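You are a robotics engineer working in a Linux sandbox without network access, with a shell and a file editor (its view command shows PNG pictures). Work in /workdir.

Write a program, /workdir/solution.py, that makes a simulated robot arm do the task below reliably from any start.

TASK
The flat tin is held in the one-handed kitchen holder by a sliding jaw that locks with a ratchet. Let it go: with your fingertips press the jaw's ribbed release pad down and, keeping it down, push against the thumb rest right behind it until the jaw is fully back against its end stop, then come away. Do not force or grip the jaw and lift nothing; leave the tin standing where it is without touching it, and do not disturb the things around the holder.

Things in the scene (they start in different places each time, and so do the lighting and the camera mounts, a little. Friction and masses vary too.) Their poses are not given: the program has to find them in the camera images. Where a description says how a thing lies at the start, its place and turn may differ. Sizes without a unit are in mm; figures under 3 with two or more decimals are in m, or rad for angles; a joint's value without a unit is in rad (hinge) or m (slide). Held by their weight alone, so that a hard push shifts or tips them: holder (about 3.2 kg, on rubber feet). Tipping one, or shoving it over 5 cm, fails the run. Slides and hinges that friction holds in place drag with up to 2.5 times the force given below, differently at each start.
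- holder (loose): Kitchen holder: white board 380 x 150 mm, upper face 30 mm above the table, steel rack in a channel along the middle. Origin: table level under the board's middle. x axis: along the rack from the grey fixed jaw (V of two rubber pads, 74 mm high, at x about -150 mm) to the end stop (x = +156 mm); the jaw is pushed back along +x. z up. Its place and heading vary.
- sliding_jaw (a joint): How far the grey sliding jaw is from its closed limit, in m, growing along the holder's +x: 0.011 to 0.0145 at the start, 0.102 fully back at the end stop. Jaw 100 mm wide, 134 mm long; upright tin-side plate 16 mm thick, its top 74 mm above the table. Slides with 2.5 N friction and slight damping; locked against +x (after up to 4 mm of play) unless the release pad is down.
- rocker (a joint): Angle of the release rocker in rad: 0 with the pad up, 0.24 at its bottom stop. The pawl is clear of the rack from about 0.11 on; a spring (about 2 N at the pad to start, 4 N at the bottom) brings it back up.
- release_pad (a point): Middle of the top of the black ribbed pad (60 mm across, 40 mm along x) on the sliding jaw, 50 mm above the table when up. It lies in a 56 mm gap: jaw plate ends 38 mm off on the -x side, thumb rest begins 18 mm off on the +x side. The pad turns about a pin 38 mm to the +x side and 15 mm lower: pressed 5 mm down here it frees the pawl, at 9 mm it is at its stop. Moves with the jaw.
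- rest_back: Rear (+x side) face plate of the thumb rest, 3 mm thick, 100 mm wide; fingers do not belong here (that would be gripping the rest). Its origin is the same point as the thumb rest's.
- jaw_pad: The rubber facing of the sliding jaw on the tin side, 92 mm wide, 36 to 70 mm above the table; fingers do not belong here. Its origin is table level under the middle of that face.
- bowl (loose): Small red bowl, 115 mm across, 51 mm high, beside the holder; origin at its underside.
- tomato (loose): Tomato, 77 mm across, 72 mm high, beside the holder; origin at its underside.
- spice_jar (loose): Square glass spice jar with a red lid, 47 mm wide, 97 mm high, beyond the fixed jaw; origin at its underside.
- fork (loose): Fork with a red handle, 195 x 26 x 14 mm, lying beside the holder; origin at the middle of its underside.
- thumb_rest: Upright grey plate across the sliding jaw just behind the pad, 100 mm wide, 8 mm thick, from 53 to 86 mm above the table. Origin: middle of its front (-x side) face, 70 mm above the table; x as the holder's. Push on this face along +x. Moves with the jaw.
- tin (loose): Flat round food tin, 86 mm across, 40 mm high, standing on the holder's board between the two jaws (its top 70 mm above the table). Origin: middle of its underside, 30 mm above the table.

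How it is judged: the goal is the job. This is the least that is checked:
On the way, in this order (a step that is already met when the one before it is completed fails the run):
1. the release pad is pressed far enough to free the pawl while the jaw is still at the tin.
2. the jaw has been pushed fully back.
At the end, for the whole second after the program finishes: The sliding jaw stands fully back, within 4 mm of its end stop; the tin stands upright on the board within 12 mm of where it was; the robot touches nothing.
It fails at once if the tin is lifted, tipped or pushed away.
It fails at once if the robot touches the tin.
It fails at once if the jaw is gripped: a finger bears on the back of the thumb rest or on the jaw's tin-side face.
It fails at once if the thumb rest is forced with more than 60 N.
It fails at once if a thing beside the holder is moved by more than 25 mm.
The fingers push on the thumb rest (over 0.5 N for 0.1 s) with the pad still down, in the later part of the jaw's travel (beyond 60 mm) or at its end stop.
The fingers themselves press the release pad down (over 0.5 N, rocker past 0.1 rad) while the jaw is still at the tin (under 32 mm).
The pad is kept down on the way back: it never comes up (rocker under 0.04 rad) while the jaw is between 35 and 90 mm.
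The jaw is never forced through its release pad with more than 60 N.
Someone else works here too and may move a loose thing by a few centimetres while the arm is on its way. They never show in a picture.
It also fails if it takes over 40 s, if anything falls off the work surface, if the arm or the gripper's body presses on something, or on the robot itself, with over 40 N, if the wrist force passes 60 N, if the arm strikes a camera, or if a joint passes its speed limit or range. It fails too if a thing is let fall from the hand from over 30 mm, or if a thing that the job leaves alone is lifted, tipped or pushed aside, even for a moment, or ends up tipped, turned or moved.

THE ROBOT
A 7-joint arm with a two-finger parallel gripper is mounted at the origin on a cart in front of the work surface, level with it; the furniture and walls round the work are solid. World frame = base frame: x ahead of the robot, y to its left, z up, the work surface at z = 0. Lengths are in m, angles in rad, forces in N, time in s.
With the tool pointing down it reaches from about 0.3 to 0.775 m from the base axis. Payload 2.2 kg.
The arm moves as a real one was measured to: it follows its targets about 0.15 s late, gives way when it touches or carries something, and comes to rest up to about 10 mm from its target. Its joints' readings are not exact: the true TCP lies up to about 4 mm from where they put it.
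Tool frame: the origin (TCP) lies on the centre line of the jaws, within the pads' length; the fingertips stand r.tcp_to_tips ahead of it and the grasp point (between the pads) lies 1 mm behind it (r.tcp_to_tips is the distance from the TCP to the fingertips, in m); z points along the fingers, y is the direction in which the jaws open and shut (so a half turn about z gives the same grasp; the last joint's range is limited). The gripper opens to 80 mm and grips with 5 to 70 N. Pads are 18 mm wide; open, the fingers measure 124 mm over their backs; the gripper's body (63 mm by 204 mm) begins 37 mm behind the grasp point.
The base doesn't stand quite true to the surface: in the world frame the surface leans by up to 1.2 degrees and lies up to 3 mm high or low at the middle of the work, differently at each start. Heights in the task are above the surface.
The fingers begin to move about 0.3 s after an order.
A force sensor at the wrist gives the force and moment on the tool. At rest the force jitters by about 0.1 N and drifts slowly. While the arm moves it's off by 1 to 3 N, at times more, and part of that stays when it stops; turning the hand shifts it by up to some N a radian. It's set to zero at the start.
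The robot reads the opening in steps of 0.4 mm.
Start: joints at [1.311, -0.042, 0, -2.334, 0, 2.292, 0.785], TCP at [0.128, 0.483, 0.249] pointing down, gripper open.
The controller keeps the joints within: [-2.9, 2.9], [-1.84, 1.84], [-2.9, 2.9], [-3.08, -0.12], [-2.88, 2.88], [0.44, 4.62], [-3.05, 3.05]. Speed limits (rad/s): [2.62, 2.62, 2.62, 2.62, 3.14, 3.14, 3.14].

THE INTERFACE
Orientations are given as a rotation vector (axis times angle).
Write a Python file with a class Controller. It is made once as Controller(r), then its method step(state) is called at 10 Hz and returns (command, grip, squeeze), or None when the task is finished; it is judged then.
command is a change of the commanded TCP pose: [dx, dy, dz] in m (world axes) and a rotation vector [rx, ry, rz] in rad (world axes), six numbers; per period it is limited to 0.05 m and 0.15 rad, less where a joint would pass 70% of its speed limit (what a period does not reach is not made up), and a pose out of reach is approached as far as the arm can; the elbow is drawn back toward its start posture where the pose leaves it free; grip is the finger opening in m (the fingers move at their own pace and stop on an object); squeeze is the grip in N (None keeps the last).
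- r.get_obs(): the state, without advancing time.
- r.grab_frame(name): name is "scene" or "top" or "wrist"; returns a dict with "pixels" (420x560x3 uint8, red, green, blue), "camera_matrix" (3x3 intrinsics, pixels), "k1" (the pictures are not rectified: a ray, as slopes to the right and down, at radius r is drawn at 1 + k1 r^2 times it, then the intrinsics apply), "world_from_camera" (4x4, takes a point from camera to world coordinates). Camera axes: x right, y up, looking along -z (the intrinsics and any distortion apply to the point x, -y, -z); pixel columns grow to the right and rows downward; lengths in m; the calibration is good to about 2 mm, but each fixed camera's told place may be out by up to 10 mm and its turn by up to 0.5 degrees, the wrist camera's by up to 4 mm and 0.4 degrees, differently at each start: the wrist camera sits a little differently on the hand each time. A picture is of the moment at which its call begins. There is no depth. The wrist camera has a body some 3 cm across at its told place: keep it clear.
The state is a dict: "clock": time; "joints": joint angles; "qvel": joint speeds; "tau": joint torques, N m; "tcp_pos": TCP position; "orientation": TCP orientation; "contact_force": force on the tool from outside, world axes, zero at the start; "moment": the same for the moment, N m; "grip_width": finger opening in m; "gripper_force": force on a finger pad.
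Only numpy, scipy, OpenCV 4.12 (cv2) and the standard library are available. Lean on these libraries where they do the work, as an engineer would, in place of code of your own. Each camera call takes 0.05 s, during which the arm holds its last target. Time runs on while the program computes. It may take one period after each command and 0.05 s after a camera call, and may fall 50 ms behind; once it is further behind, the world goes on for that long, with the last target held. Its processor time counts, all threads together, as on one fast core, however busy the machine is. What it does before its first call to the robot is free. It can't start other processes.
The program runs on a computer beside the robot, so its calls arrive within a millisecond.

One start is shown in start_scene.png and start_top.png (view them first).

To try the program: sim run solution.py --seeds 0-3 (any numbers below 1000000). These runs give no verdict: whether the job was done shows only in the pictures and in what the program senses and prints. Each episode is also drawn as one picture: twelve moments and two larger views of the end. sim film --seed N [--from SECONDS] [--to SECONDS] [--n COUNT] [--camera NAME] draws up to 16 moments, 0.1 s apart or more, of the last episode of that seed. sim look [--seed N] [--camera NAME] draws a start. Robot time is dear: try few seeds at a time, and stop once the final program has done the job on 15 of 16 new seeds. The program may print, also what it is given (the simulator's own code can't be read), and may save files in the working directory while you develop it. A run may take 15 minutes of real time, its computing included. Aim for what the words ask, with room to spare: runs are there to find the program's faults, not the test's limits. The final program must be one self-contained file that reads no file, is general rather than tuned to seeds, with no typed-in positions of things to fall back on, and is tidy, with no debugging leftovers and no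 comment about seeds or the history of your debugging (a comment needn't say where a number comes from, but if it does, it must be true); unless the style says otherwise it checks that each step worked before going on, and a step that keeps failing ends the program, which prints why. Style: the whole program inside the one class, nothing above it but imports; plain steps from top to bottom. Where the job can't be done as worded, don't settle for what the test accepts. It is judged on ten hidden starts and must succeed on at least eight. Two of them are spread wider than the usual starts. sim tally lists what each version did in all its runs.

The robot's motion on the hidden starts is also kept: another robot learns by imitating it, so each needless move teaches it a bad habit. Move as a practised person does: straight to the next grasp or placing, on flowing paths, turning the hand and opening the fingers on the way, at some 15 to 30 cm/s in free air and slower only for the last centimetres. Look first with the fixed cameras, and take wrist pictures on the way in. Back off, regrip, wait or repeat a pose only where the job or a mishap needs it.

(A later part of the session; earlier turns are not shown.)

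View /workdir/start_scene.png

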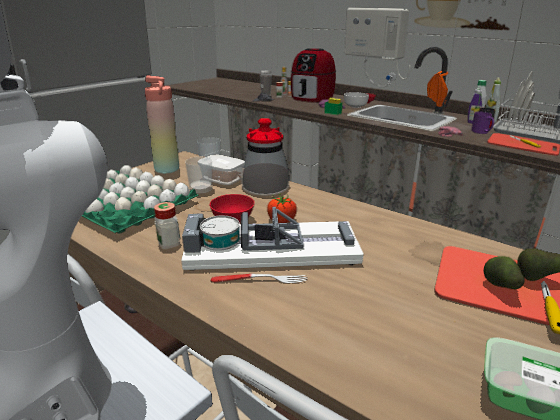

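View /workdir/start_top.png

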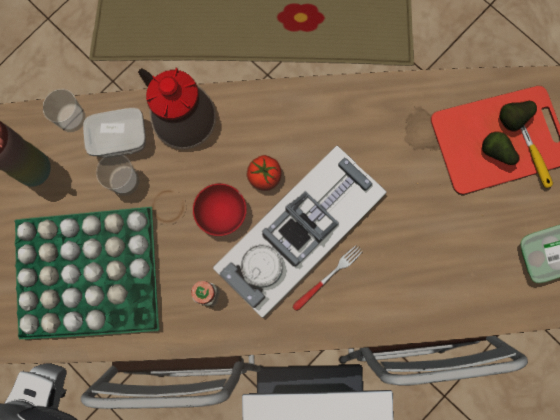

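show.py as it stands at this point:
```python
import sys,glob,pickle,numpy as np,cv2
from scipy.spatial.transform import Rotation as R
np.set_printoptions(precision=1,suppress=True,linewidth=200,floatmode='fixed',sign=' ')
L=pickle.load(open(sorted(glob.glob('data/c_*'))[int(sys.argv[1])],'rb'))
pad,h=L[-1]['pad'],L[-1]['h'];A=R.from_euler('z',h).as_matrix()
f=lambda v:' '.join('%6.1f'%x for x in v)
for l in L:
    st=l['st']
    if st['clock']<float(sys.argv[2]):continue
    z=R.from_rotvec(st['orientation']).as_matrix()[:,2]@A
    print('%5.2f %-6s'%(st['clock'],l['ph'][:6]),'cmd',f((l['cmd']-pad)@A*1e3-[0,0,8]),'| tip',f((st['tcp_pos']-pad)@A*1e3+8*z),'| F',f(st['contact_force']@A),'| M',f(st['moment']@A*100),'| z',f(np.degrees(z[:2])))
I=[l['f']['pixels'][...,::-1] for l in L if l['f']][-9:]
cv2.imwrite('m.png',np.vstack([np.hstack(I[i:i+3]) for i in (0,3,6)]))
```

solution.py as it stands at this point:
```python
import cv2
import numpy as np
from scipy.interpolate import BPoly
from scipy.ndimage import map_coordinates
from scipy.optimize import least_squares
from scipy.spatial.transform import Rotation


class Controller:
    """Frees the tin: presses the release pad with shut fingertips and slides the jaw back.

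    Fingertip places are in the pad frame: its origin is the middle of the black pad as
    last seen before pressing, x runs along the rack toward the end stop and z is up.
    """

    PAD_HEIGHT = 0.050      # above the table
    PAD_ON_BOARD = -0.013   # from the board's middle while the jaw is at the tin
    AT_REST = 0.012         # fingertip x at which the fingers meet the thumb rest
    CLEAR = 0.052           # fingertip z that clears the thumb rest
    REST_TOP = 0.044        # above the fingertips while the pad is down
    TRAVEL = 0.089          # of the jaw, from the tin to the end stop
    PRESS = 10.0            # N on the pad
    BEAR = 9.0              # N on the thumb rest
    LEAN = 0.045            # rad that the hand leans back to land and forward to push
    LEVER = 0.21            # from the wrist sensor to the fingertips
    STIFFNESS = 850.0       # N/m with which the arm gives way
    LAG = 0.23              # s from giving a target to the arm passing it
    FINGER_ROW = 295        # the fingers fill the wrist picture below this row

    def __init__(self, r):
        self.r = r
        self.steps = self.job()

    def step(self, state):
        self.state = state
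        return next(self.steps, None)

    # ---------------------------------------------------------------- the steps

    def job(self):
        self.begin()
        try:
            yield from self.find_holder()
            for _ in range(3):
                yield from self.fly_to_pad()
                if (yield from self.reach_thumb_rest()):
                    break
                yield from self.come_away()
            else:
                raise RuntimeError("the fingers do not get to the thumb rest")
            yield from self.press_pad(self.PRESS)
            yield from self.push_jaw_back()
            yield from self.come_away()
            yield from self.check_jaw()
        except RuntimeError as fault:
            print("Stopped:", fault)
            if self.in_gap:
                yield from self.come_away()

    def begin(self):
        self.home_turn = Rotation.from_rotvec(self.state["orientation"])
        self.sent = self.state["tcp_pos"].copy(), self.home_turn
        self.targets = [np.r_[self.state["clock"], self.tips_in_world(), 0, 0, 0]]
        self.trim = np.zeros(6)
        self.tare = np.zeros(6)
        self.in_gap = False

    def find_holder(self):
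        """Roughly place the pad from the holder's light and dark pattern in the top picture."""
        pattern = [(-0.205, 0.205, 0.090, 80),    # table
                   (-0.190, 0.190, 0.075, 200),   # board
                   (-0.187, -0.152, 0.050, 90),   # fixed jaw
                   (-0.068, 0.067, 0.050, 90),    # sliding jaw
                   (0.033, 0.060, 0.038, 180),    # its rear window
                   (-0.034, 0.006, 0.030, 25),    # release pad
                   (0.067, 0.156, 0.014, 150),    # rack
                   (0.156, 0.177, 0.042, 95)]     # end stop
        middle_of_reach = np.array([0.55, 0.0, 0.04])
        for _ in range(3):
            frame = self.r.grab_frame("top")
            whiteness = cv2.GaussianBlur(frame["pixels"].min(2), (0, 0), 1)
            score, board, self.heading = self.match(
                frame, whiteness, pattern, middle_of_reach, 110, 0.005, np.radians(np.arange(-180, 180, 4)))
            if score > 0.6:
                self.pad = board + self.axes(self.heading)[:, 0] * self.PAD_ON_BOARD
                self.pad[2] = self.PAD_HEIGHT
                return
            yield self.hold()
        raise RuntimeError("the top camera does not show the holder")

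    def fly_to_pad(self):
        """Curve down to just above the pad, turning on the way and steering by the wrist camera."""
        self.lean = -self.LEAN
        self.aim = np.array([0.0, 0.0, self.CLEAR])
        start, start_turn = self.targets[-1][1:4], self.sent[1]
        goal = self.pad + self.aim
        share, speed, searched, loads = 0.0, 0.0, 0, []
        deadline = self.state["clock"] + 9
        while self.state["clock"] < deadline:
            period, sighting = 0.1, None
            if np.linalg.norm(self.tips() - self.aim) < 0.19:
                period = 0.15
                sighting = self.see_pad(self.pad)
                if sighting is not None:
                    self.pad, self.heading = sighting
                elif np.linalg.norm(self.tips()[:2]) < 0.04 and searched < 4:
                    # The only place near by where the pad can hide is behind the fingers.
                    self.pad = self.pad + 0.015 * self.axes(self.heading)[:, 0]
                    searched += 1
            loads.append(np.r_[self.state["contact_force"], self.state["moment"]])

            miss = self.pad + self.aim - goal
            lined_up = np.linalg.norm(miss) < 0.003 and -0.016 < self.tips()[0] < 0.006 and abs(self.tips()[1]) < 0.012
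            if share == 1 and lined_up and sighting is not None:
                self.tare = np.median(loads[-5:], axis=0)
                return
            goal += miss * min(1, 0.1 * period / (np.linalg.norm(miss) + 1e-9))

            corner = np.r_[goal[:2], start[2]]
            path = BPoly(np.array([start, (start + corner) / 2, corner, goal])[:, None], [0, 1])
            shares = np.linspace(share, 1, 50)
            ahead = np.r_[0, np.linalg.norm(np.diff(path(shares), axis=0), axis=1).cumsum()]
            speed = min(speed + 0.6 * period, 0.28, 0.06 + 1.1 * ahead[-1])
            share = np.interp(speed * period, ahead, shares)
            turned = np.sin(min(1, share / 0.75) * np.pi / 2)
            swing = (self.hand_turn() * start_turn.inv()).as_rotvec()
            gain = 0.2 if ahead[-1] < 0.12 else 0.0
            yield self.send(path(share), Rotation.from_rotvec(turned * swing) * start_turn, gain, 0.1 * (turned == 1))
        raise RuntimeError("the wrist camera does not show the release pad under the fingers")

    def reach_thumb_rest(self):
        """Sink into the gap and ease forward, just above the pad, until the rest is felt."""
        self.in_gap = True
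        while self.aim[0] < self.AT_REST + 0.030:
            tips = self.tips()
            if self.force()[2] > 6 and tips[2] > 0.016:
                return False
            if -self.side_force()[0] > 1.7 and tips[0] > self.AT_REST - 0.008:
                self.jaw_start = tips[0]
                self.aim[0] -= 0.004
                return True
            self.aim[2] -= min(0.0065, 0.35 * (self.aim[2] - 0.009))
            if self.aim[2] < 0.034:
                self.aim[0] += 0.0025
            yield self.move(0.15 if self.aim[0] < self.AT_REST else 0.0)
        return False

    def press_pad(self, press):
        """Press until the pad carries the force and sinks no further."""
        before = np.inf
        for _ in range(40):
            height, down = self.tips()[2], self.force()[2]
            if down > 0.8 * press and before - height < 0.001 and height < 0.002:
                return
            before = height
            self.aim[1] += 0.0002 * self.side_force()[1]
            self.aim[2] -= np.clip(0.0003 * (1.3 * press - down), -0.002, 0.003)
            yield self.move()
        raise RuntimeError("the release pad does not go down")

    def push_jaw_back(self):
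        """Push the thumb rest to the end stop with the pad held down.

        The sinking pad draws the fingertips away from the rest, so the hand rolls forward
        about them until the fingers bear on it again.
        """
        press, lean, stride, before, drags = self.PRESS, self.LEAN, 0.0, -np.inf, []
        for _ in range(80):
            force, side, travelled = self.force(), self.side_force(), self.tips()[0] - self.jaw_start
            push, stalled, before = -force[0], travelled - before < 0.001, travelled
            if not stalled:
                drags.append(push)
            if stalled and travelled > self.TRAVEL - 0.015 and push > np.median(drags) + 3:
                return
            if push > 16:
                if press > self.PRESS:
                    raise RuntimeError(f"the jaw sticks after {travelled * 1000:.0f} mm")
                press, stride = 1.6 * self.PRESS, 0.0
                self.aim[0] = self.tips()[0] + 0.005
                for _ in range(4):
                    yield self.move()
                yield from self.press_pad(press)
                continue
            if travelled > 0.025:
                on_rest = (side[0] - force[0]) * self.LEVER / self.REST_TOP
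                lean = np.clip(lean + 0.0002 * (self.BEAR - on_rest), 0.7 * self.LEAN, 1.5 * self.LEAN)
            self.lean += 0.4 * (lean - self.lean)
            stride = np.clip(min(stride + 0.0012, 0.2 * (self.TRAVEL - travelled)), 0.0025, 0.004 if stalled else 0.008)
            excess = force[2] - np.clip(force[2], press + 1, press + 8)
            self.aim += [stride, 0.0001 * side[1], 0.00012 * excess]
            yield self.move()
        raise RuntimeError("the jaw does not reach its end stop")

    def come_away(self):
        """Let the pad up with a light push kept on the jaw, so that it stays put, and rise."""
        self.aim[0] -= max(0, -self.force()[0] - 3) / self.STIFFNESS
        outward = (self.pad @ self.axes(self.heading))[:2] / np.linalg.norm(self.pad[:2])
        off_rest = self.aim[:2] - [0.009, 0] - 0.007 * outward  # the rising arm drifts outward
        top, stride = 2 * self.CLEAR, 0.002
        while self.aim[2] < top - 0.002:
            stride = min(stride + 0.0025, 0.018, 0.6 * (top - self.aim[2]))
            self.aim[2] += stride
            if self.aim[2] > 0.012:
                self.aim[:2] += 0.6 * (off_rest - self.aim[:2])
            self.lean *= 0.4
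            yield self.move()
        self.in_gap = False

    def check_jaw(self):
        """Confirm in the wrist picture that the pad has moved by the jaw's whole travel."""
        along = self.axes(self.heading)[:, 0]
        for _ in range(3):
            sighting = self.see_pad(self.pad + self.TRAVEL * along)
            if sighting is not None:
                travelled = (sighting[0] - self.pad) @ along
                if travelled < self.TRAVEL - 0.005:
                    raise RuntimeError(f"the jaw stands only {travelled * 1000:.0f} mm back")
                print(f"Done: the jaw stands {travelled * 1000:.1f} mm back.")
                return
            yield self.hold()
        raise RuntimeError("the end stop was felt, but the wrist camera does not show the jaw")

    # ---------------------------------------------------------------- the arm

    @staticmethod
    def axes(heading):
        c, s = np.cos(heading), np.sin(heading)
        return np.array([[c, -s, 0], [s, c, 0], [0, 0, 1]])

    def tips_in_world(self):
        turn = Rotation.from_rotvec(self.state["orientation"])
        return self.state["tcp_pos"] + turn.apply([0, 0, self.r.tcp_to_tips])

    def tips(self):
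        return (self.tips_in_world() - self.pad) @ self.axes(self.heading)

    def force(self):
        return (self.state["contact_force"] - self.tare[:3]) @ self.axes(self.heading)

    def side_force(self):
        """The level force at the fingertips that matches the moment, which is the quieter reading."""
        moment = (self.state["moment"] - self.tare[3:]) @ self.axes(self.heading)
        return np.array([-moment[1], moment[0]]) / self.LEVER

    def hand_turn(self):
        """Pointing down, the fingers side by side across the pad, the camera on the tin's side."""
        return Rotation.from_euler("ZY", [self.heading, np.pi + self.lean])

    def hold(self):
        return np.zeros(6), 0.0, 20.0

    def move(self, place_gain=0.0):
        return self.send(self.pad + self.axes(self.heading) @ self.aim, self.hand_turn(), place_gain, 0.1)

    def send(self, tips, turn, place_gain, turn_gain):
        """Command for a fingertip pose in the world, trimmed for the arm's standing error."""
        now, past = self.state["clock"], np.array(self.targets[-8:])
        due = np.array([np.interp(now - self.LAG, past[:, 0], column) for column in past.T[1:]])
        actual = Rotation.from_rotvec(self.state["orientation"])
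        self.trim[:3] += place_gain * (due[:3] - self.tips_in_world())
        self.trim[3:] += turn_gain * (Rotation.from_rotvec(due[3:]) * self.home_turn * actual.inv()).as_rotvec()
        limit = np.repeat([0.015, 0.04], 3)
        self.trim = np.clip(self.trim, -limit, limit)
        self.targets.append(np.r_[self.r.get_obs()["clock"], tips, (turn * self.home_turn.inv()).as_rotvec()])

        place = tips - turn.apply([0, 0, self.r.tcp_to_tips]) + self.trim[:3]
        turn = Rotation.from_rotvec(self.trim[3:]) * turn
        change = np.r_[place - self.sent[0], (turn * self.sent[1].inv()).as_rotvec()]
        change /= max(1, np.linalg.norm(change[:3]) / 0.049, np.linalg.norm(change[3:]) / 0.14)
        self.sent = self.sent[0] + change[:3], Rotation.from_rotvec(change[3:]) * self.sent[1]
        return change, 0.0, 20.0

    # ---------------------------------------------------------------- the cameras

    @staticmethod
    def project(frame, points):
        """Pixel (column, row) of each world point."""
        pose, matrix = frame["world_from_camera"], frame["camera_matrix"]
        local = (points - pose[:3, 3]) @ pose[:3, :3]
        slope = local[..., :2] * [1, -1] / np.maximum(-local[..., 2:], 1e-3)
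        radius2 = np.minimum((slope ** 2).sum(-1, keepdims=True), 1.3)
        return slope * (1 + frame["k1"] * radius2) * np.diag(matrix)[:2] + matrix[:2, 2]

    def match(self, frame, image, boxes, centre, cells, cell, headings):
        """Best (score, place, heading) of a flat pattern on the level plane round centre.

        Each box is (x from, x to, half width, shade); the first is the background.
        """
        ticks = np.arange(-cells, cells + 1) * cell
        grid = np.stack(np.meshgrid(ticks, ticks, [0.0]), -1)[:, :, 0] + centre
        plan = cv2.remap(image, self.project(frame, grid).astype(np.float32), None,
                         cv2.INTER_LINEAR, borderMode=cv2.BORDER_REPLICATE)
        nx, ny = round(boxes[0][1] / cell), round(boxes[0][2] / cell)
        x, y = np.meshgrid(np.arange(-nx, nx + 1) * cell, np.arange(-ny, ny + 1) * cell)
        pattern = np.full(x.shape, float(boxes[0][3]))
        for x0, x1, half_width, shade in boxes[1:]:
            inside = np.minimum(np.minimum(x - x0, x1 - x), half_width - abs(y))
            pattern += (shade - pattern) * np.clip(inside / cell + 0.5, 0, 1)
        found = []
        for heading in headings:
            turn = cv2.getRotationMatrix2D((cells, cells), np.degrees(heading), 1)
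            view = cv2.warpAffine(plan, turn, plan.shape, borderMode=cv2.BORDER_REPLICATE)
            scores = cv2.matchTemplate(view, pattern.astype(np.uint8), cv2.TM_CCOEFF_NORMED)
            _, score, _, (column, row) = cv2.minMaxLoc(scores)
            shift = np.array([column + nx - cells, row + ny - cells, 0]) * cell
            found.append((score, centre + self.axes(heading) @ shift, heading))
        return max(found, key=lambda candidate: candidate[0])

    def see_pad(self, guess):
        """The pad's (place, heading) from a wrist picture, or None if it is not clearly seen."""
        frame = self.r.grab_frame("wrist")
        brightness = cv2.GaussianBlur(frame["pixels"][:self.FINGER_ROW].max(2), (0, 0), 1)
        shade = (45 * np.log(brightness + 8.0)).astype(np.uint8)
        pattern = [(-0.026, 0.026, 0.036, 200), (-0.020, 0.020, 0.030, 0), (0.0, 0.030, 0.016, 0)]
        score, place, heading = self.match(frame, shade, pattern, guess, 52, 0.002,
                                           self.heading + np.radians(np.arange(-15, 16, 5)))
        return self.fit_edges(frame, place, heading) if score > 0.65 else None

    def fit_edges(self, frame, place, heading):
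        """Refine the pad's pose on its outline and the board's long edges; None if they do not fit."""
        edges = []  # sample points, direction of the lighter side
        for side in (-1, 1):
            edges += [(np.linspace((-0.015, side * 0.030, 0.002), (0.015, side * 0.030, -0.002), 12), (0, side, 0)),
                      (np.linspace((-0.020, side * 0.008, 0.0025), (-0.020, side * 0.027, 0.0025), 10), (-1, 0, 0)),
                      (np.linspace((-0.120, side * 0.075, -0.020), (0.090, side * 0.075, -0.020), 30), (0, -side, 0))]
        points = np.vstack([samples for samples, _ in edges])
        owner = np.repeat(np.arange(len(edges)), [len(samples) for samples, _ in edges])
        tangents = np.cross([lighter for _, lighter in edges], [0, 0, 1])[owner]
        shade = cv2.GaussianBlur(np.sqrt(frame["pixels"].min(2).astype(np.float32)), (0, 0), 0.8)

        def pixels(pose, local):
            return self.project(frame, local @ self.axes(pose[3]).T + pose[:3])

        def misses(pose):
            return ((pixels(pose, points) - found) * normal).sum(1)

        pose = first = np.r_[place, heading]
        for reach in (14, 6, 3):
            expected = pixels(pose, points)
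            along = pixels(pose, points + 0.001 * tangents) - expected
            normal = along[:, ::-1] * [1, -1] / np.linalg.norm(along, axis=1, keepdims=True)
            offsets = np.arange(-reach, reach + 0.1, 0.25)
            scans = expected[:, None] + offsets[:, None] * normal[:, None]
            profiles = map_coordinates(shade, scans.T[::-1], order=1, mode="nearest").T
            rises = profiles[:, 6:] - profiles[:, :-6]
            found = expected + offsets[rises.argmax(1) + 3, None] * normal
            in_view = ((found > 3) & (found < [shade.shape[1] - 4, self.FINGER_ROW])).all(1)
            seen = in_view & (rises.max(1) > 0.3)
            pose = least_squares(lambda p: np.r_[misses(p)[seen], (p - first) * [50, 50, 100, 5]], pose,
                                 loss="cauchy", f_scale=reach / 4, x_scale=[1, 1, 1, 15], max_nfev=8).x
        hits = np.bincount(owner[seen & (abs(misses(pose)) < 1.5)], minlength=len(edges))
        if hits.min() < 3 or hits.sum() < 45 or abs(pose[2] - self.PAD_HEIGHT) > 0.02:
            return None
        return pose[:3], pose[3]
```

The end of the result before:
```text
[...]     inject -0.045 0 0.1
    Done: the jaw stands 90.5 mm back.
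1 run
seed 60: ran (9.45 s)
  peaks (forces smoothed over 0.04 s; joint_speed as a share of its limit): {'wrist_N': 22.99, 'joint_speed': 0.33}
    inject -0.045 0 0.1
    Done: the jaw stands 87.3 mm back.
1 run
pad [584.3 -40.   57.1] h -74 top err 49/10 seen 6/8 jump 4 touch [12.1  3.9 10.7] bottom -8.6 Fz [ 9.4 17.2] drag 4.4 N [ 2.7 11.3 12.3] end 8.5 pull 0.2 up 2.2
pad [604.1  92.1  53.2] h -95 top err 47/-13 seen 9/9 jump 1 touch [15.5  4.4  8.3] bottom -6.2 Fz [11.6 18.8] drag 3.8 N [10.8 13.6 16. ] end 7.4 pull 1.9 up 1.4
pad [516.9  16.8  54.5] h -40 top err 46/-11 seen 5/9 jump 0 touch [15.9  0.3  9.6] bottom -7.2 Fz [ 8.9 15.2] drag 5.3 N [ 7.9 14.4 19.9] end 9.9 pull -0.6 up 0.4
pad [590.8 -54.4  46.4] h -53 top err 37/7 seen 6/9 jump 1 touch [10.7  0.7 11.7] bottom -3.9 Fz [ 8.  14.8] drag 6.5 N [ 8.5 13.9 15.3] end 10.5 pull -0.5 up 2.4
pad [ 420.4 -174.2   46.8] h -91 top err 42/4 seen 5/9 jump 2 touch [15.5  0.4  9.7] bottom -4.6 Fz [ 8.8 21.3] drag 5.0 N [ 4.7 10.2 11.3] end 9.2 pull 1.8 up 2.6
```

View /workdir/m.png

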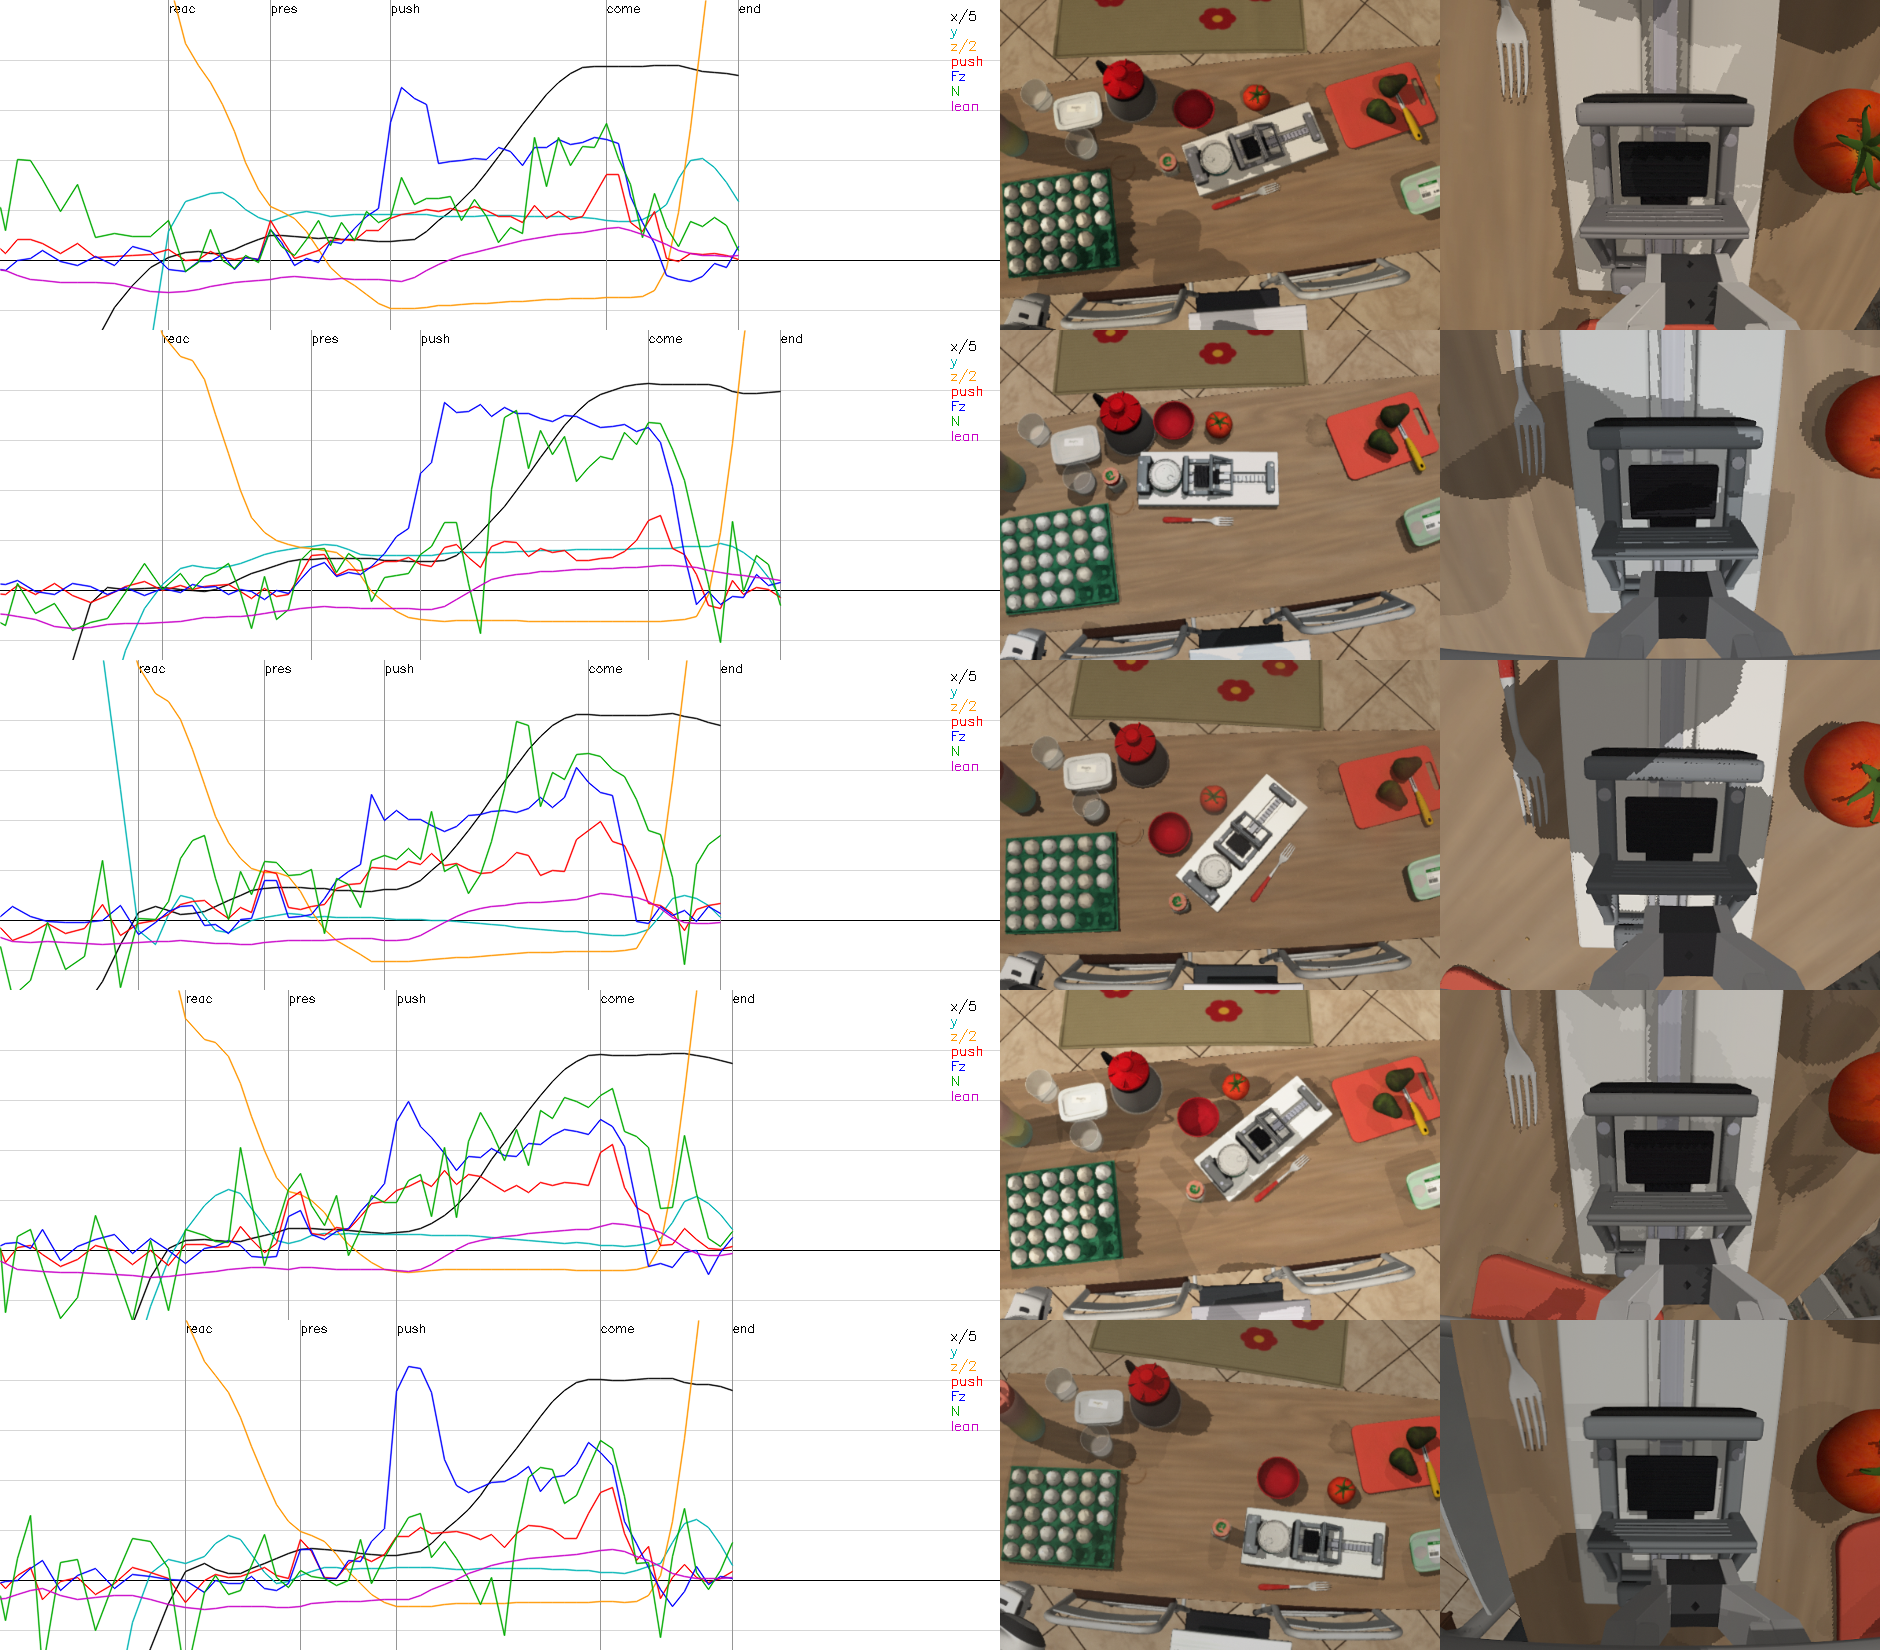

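```bash
cd /workdir; python3 - <<'E'
s=open('solution.py').read()
def rep(a,b):
    global s
    assert s.count(a)==1,a
    s=s.replace(a,b)
rep("""            before = height
""","""            before = height
            if height < 0.0 and down > 2 and self.lean < 0:
                self.lean += 0.015
""")
rep('"""Press until the pad carries the force and sinks no further."""','"""Press until the pad carries the force and sinks no further, righting the hand as it sinks."""')
open('solution.py','w').write(s)
open('soldbg.py','w').write(s.replace("        if hits.min() <","        self.hits=hits\n        if hits.min() <").replace("        return self.fit_edges(","        self.score=score;self.hits=None\n        return self.fit_edges("))
E
cat > t5.py <<'E'
from soldbg import *
import glob,pickle,sys
class Rb:
    def grab_frame(s,n): return s.f
O=[]
for fn in sorted(glob.glob('data/c_*'))[-int(sys.argv[1]):]:
    r=Rb();C=Controller(r);L=pickle.load(open(fn,'rb'));C.pad,C.heading=L[-1]['pad'],L[-1]['h'];F=[l['f'] for l in L if l['f']];H=[];S=[]
    for r.f in F[-4:-1]: C.see_pad(C.pad);H.append(C.hits if C.hits is not None else np.zeros(6,int));S.append(C.score)
    r.f=F[-1];p,h=C.see_pad(C.pad+.089*C.axes(C.heading)[:,0])
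    X,Y=np.meshgrid(np.arange(.03,.135,.00025),np.arange(-.08,-.02,.00025))
    im=cv2.remap(r.f['pixels'],C.project(r.f,np.stack([X,Y,X*0-.02],-1)@C.axes(h).T+p).astype('f4'),None,cv2.INTER_CUBIC)
    pr=im[30:70,:,2].mean(0);k=280+np.argmax((pr[:-6]-pr[6:])[280:380])+3
    print(np.min(H,0),round(min(S),2),'final',C.hits,round(C.score,2),'board end %.1f'%(X[0,k]*1e3));O.append((255*(im[...,::-1]/255)**.7).astype('u1'))
cv2.imwrite('m.png',np.vstack([np.hstack(O[i:i+4]) for i in range(0,16,4)]))
E
python3 t5.py 16
```

View /workdir/m.png

```text
[12 10 20 12 10 18] 0.93 final [12 10 24 12 10 24] 0.91 board end 119.0
[12 10 16 12 10 15] 0.96 final [12 10 18 12 10 18] 0.96 board end 118.8
[12 10 19 12 10 18] 0.92 final [12 10 24 12 10 23] 0.93 board end 120.3
[12 10 16 12 10  6] 0.9 final [12 10 21 12 10 22] 0.91 board end 119.3
[12 10 18 12 10 19] 0.89 final [12 10 24 12 10 24] 0.91 board end 117.0
[12 10 19 12 10 18] 0.87 final [12 10 24 12 10 24] 0.91 board end 117.3
[12 10 20 12 10 18] 0.94 final [12 10 23 12 10 24] 0.95 board end 120.3
[12 10 15 12 10 16] 0.91 final [12 10 21 12 10 22] 0.91 board end 117.0
[12 10 17 12 10 18] 0.94 final [12 10 23 12 10 23] 0.93 board end 119.8
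[11 10 19 12 10 16] 0.92 final [12 10 24 12 10 24] 0.92 board end 120.0
[12 10 18 12 10 18] 0.92 final [12 10 23 12 10 24] 0.95 board end 119.8
[12 10 19 12 10 15] 0.93 final [12 10 24 12 10 23] 0.96 board end 121.3
[12 10 10 11 10 19] 0.9 final [12 10 20 12 10 24] 0.92 board end 117.3
[ 8 10  9 10 10 16] 0.83 final [12 10 21 12 10 21] 0.96 board end 122.8
[12 10 18 12 10 18] 0.94 final [12 10 24 12 10 24] 0.93 board end 118.8
[10 10 19  9 10 19] 0.85 final [12 10 23 12 10 23] 0.95 board end 118.3
```

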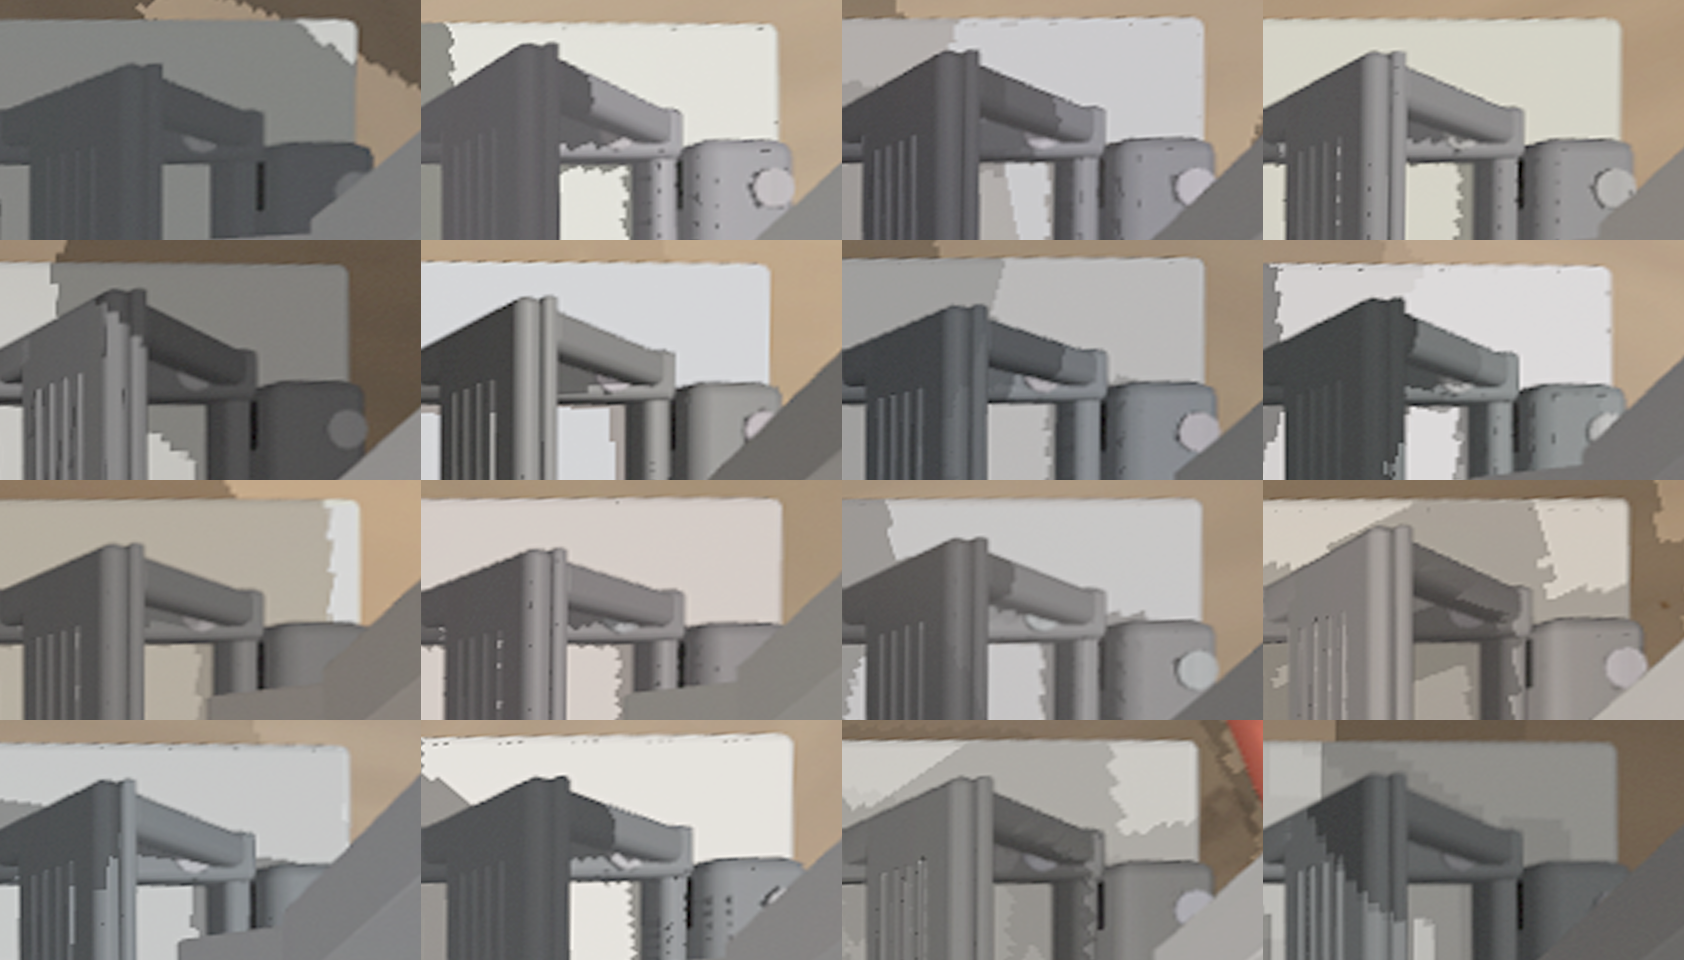

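```bash
cd /workdir; python3 - <<'E'
s=open('solution.py').read()
def rep(a,b):
    global s
    assert s.count(a)==1,a
    s=s.replace(a,b)
rep("minlength=len(edges))\n        if hits.min() < 3 or hits.sum() < 45 or","minlength=len(edges)).reshape(2, 3)\n        on_pad, on_board = hits[:, :2], hits[:, 2]\n        if on_pad.min() < 4 or on_board.sum() < 10 or")
rep("""push > np.median(drags) + 3:
                return
""","""push > np.median(drags) + 3:
                print(f"End stop felt, with {force[2]:.0f} N down and about {on_rest:.0f} N on the thumb rest.")
                return
""")
rep("""                on_rest = (side[0] - force[0]) * self.LEVER / self.REST_TOP
""","")
rep("""            if not stalled:
""","""            on_rest = (side[0] - force[0]) * self.LEVER / self.REST_TOP  # its load has a shorter lever
            if not stalled:
""")
open('solution.py','w').write(s)
E
cat solution.py devtail.py > dev.py; cp dev.py devmiss.py; cat >> devmiss.py <<'E'
    once=True
    def reach_thumb_rest(s):
        if s.once:
            s.once=False
            for i in range(8):
                s.pad=s.pad+s.axes(s.heading)@[-.004,0,0];yield s.move()
        return (yield from super().reach_thumb_rest())
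E
cp dev.py devweak.py; cat >> devweak.py <<'E'
    once=True
    def press_pad(s,f):
        if s.once:
            s.once=False;s.aim[2]+=.008;return
        yield from super().press_pad(f)
E
sim run devmiss.py --seeds 23; sim run devweak.py --seeds 60;  python3 plot.py 2; python3 show.py -2 4.4 | cut -c1-100 | awk 'NR%2'; python3 show.py -1 4.4 | cut -c1-100 | awk 'NR%2'
```

```text
seed 23: ran (14.1 s)
  peaks (forces smoothed over 0.04 s; joint_speed as a share of its limit): {'wrist_N': 15.57, 'joint_speed': 0.28}
  printed:
    End stop felt, with 13 N down and about 14 N on the thumb rest.
    Done: the jaw stands 88.6 mm back.
seed 23 drawn, picture: /workdir/pics/film_22_23.png
1 run
seed 60: ran (10.9 s)
  peaks (forces smoothed over 0.04 s; joint_speed as a share of its limit): {'wrist_N': 20.92, 'joint_speed': 0.35}
  printed:
    End stop felt, with 18 N down and about 2 N on the thumb rest.
    Done: the jaw stands 88.2 mm back.
seed 60 drawn, picture: /workdir/pics/film_23_60.png
1 run
pad [584.5 -40.3  57. ] h -74 top err 12/-2 seen 13/14 jump 1 touch [13.  -0.9 11.8] bottom -8.5 Fz [ 9.1 13.1] drag 4.5 N [11.  13.2 15.8] end 8.3 pull 1.0 up 0.7
pad [ 420.5 -173.3   46.4] h -91 top err 7/-1 seen 7/8 jump 1 touch [-652.5 -298.5  193.9] bottom 3.4 Fz [ 3.9 25.6] drag 5.3 N [1.1 4.1 9.1] end 18.1 pull 0.8 up -0.8
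 4.45 reach_ cmd  -29.1    6.7   35.3 | tip  -27.6   12.6   40.5 | F   -0.9   -0.7   -0.4 | M    3.5
 4.65 reach_ cmd  -24.6    3.7   24.5 | tip  -30.9    8.6   35.0 | F   -1.7    0.0    0.1 | M    1.2
 4.85 reach_ cmd  -19.7    2.6   15.2 | tip  -27.7    1.9   28.0 | F   -1.8   -0.9   -0.4 | M    0.2
 5.05 reach_ cmd  -14.7    2.6   11.0 | tip  -23.2   -1.5   20.6 | F   -1.6    0.1    0.5 | M    2.5
 5.25 reach_ cmd   -9.7    2.6    9.3 | tip  -18.8   -2.7   14.1 | F   -0.7   -0.0   -0.5 | M   -0.1
 5.45 reach_ cmd   -4.7    2.6    8.5 | tip  -14.2   -3.6   12.7 | F   -0.8   -0.2   -0.2 | M   -0.8
 5.65 reach_ cmd    0.3    2.6    8.2 | tip   -9.3   -3.7   12.6 | F   -1.5   -0.4   -0.1 | M   -0.4
 5.85 reach_ cmd    5.3    2.6    8.1 | tip   -4.3   -3.6   12.1 | F   -1.1   -0.2    0.2 | M    0.2
 6.05 reach_ cmd   10.3    2.6    8.0 | tip    0.7   -3.3   11.8 | F   -1.1   -0.8    0.3 | M   -0.9
 6.25 come_a cmd    6.4   -1.4   12.5 | tip    5.7   -3.0   11.7 | F   -0.8   -0.6    0.3 | M   -0.5
 6.45 come_a cmd    2.8   -3.6   29.0 | tip    7.6   -2.8   11.2 | F   -1.3   -0.5    0.4 | M   -2.1
 6.65 come_a cmd    2.2   -4.0   55.5 | tip    4.1    0.7   17.1 | F   -1.9   -1.4   -0.0 | M   -0.7
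 6.85 come_a cmd    2.1   -4.1   90.5 | tip    3.8    3.0   42.8 | F   -1.6    0.2   -0.4 | M   -3.1
 7.05 come_a cmd    2.1   -4.1  101.0 | tip    2.3    2.9   78.6 | F   -1.7    0.6   -0.1 | M   -1.7
 7.30 fly_to cmd   -0.5   -1.0   79.9 | tip    0.4   -0.2  101.7 | F   -0.1   -0.9    1.0 | M   -7.5
 7.60 fly_to cmd    3.0    0.4   52.2 | tip   -9.2   -5.0   87.2 | F   -0.5    0.9    0.3 | M    1.0
 7.90 reach_ cmd    4.0    2.7   41.5 | tip   -2.6   -6.5   55.1 | F   -0.6   -1.3   -0.6 | M    0.8
 8.15 reach_ cmd    6.9    4.0   28.8 | tip   -1.2   -3.7   47.0 | F   -0.7   -0.1    1.0 | M    4.7
 8.35 reach_ cmd   12.4    5.0   15.8 | tip   -0.1   -3.6   36.3 | F   -1.4   -0.0    0.0 | M    1.1
 8.55 reach_ cmd   17.6    5.5    9.3 | tip    5.8   -2.9   21.9 | F   -1.3   -0.9   -0.4 | M    1.9
 8.75 reach_ cmd   22.6    5.5    6.6 | tip   12.3   -1.4   12.8 | F   -0.6   -0.5   -0.3 | M    1.8
 8.95 press_ cmd   18.6    5.2    0.6 | tip   13.2   -1.0   11.7 | F   -4.0   -1.1    2.0 | M  -12.2
 9.15 press_ cmd   18.6    5.2   -5.4 | tip   13.1   -0.8    8.1 | F   -2.1    0.4    1.1 | M    3.7
 9.35 press_ cmd   18.6    5.3  -11.4 | tip   12.9   -1.0    0.4 | F   -2.2   -0.0    1.4 | M    3.0
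 9.55 press_ cmd   18.9    5.1  -17.3 | tip   12.1   -0.9   -4.4 | F   -3.2   -0.7    2.6 | M   -8.4
 9.75 press_ cmd   19.0    4.8  -21.9 | tip   11.4   -0.9   -8.0 | F   -5.0   -0.9    5.7 | M  -19.9
 9.95 push_j cmd   21.6    3.8  -22.4 | tip   13.5   -0.9   -9.1 | F   -4.6   -2.0    8.6 | M  -24.9
10.15 push_j cmd   29.5    3.4  -22.6 | tip   14.6   -1.0   -9.1 | F   -5.9   -2.1    9.7 | M  -46.9
10.35 push_j cmd   41.1    2.9  -22.7 | tip   22.8   -1.0   -8.9 | F   -4.1   -2.3    9.4 | M  -48.5
10.55 push_j cmd   56.7    2.4  -22.7 | tip   34.4   -0.9   -8.8 | F   -5.0   -1.0   10.3 | M  -54.6
10.75 push_j cmd   72.7    2.0  -22.8 | tip   49.2   -1.0   -8.5 | F   -6.0   -2.0   10.3 | M  -33.5
10.95 push_j cmd   88.0    1.8  -23.0 | tip   65.8   -1.0   -8.3 | F   -4.6   -1.4    9.6 | M  -19.4
11.15 push_j cmd   97.8    1.6  -23.0 | tip   81.2   -1.1   -8.0 | F   -4.6   -1.9   10.9 | M  -16.8
11.35 push_j cmd  103.1    1.4  -23.0 | tip   92.9   -1.2   -7.8 | F   -5.2   -3.1   11.9 | M  -20.2
11.55 push_j cmd  108.1    1.1  -23.0 | tip   97.2   -1.3   -7.7 | F   -6.7   -3.2   12.6 | M  -30.1
11.75 come_a cmd  102.1    1.1  -11.5 | tip   97.1   -1.4   -7.6 | F   -9.1   -3.8   12.1 | M  -39.1
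11.95 come_a cmd   95.2   -2.8   10.0 | tip   97.0   -1.2   -7.4 | F   -5.7   -5.2    6.5 | M  -72.9
12.15 come_a cmd   91.4   -5.0   41.5 | tip   96.9    0.5   -3.3 | F   -0.9   -2.6   -0.4 | M  -46.6
12.35 come_a cmd   90.8   -5.4   77.5 | tip   94.2    6.4   27.4 | F    0.1   -0.4    0.3 | M    0.5
12.55 come_a cmd   90.7   -5.5   96.1 | tip   91.6    5.5   67.6 | F    0.0    0.4    1.2 | M   -2.1
12.75 end    cmd   90.7   -5.5   98.2 | tip   90.8    2.1   94.9 | F   -0.8   -0.5    1.7 | M   -2.2
 4.45 reach_ cmd   23.3    7.0    4.6 | tip   13.2    0.5   12.2 | F   -0.2    0.3   -0.0 | M    1.2
 4.65 push_j cmd   24.6    6.9   11.1 | tip   16.5    1.4    8.8 | F   -3.0   -0.8    2.6 | M  -21.0
 4.85 push_j cmd   32.6    6.2   10.1 | tip   17.6    2.4    7.8 | F  -10.0   -6.1    7.9 | M -107.5
 5.05 push_j cmd   40.7    5.6    8.8 | tip   17.0    2.4    8.1 | F  -15.2   -2.9    4.6 | M  -63.1
 5.25 push_j cmd   28.2    5.6    8.8 | tip   16.3    2.3    8.5 | F  -18.0   -4.0    6.5 | M  -70.3
 5.45 push_j cmd   28.2    5.6    8.8 | tip   15.6    2.4    8.5 | F  -10.4   -5.1    7.1 | M -100.2
 5.65 push_j cmd   28.2    3.7    2.8 | tip   15.4    2.5    8.5 | F  -10.0   -5.1    7.2 | M  -95.6
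 5.85 push_j cmd   28.2    2.6   -2.6 | tip   15.1    2.5    8.2 | F   -9.0   -3.4   11.6 | M  -50.5
 6.05 push_j cmd   28.2    2.2   -7.2 | tip   14.8    2.4    7.7 | F   -8.7   -1.7   12.1 | M  -22.3
 6.25 push_j cmd   28.2    1.6  -11.2 | tip   14.7    2.4    7.2 | F   -8.8   -1.5   13.1 | M  -33.9
 6.45 push_j cmd   28.2    1.4  -16.3 | tip   14.4    2.3    5.0 | F   -8.3    0.9    9.8 | M    3.4
 6.65 push_j cmd   28.2    2.2  -22.3 | tip   13.5    2.0   -1.1 | F   -5.0    3.5    4.9 | M   57.0
 6.85 push_j cmd   30.7    1.5  -21.1 | tip   20.5    2.0   -4.7 | F   -3.5    1.0   13.3 | M   19.7
 7.05 push_j cmd   38.4    1.5  -21.6 | tip   21.6    2.0   -4.7 | F   -4.9    0.5   14.0 | M   -1.9
 7.25 push_j cmd   50.0    1.6  -22.3 | tip   27.7    2.0   -4.7 | F   -4.7    0.9   13.0 | M   11.7
 7.45 push_j cmd   65.7    1.6  -22.9 | tip   39.2    2.1   -4.7 | F   -4.6   -0.3   13.6 | M   -6.9
 7.65 push_j cmd   81.7    1.4  -23.3 | tip   54.7    2.3   -4.8 | F   -5.9   -1.4   14.4 | M  -22.6
 7.85 push_j cmd   96.5    1.3  -23.4 | tip   71.5    2.2   -4.8 | F   -4.6    0.1   15.2 | M  -16.1
 8.05 push_j cmd  105.4    1.1  -23.8 | tip   87.0    2.3   -4.8 | F   -6.1    0.5   13.9 | M  -12.8
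 8.25 push_j cmd  110.4    1.0  -24.0 | tip   97.9    2.3   -4.8 | F   -5.1   -0.0   15.5 | M  -21.3
 8.45 come_a cmd  106.1    0.8  -19.5 | tip   99.4    2.3   -4.8 | F   -8.5   -1.1   17.2 | M  -31.5
 8.65 come_a cmd  106.0    0.8   -3.0 | tip   99.4    2.3   -4.7 | F   -6.4   -2.9   16.6 | M  -60.0
 8.85 come_a cmd   96.2   -4.7   23.5 | tip   99.4    2.6   -3.9 | F   -3.8   -1.7    4.6 | M  -45.6
 9.05 come_a cmd   94.6   -5.5   58.5 | tip  100.8    3.1    9.0 | F    0.2    0.1   -0.5 | M   -0.2
 9.25 come_a cmd   94.4   -5.7   89.2 | tip   97.4    5.0   42.3 | F   -2.9    0.4    0.1 | M    1.6
 9.45 come_a cmd   94.3   -5.7   96.3 | tip   96.6    3.4   81.0 | F   -0.4    1.3    1.0 | M    0.0
```

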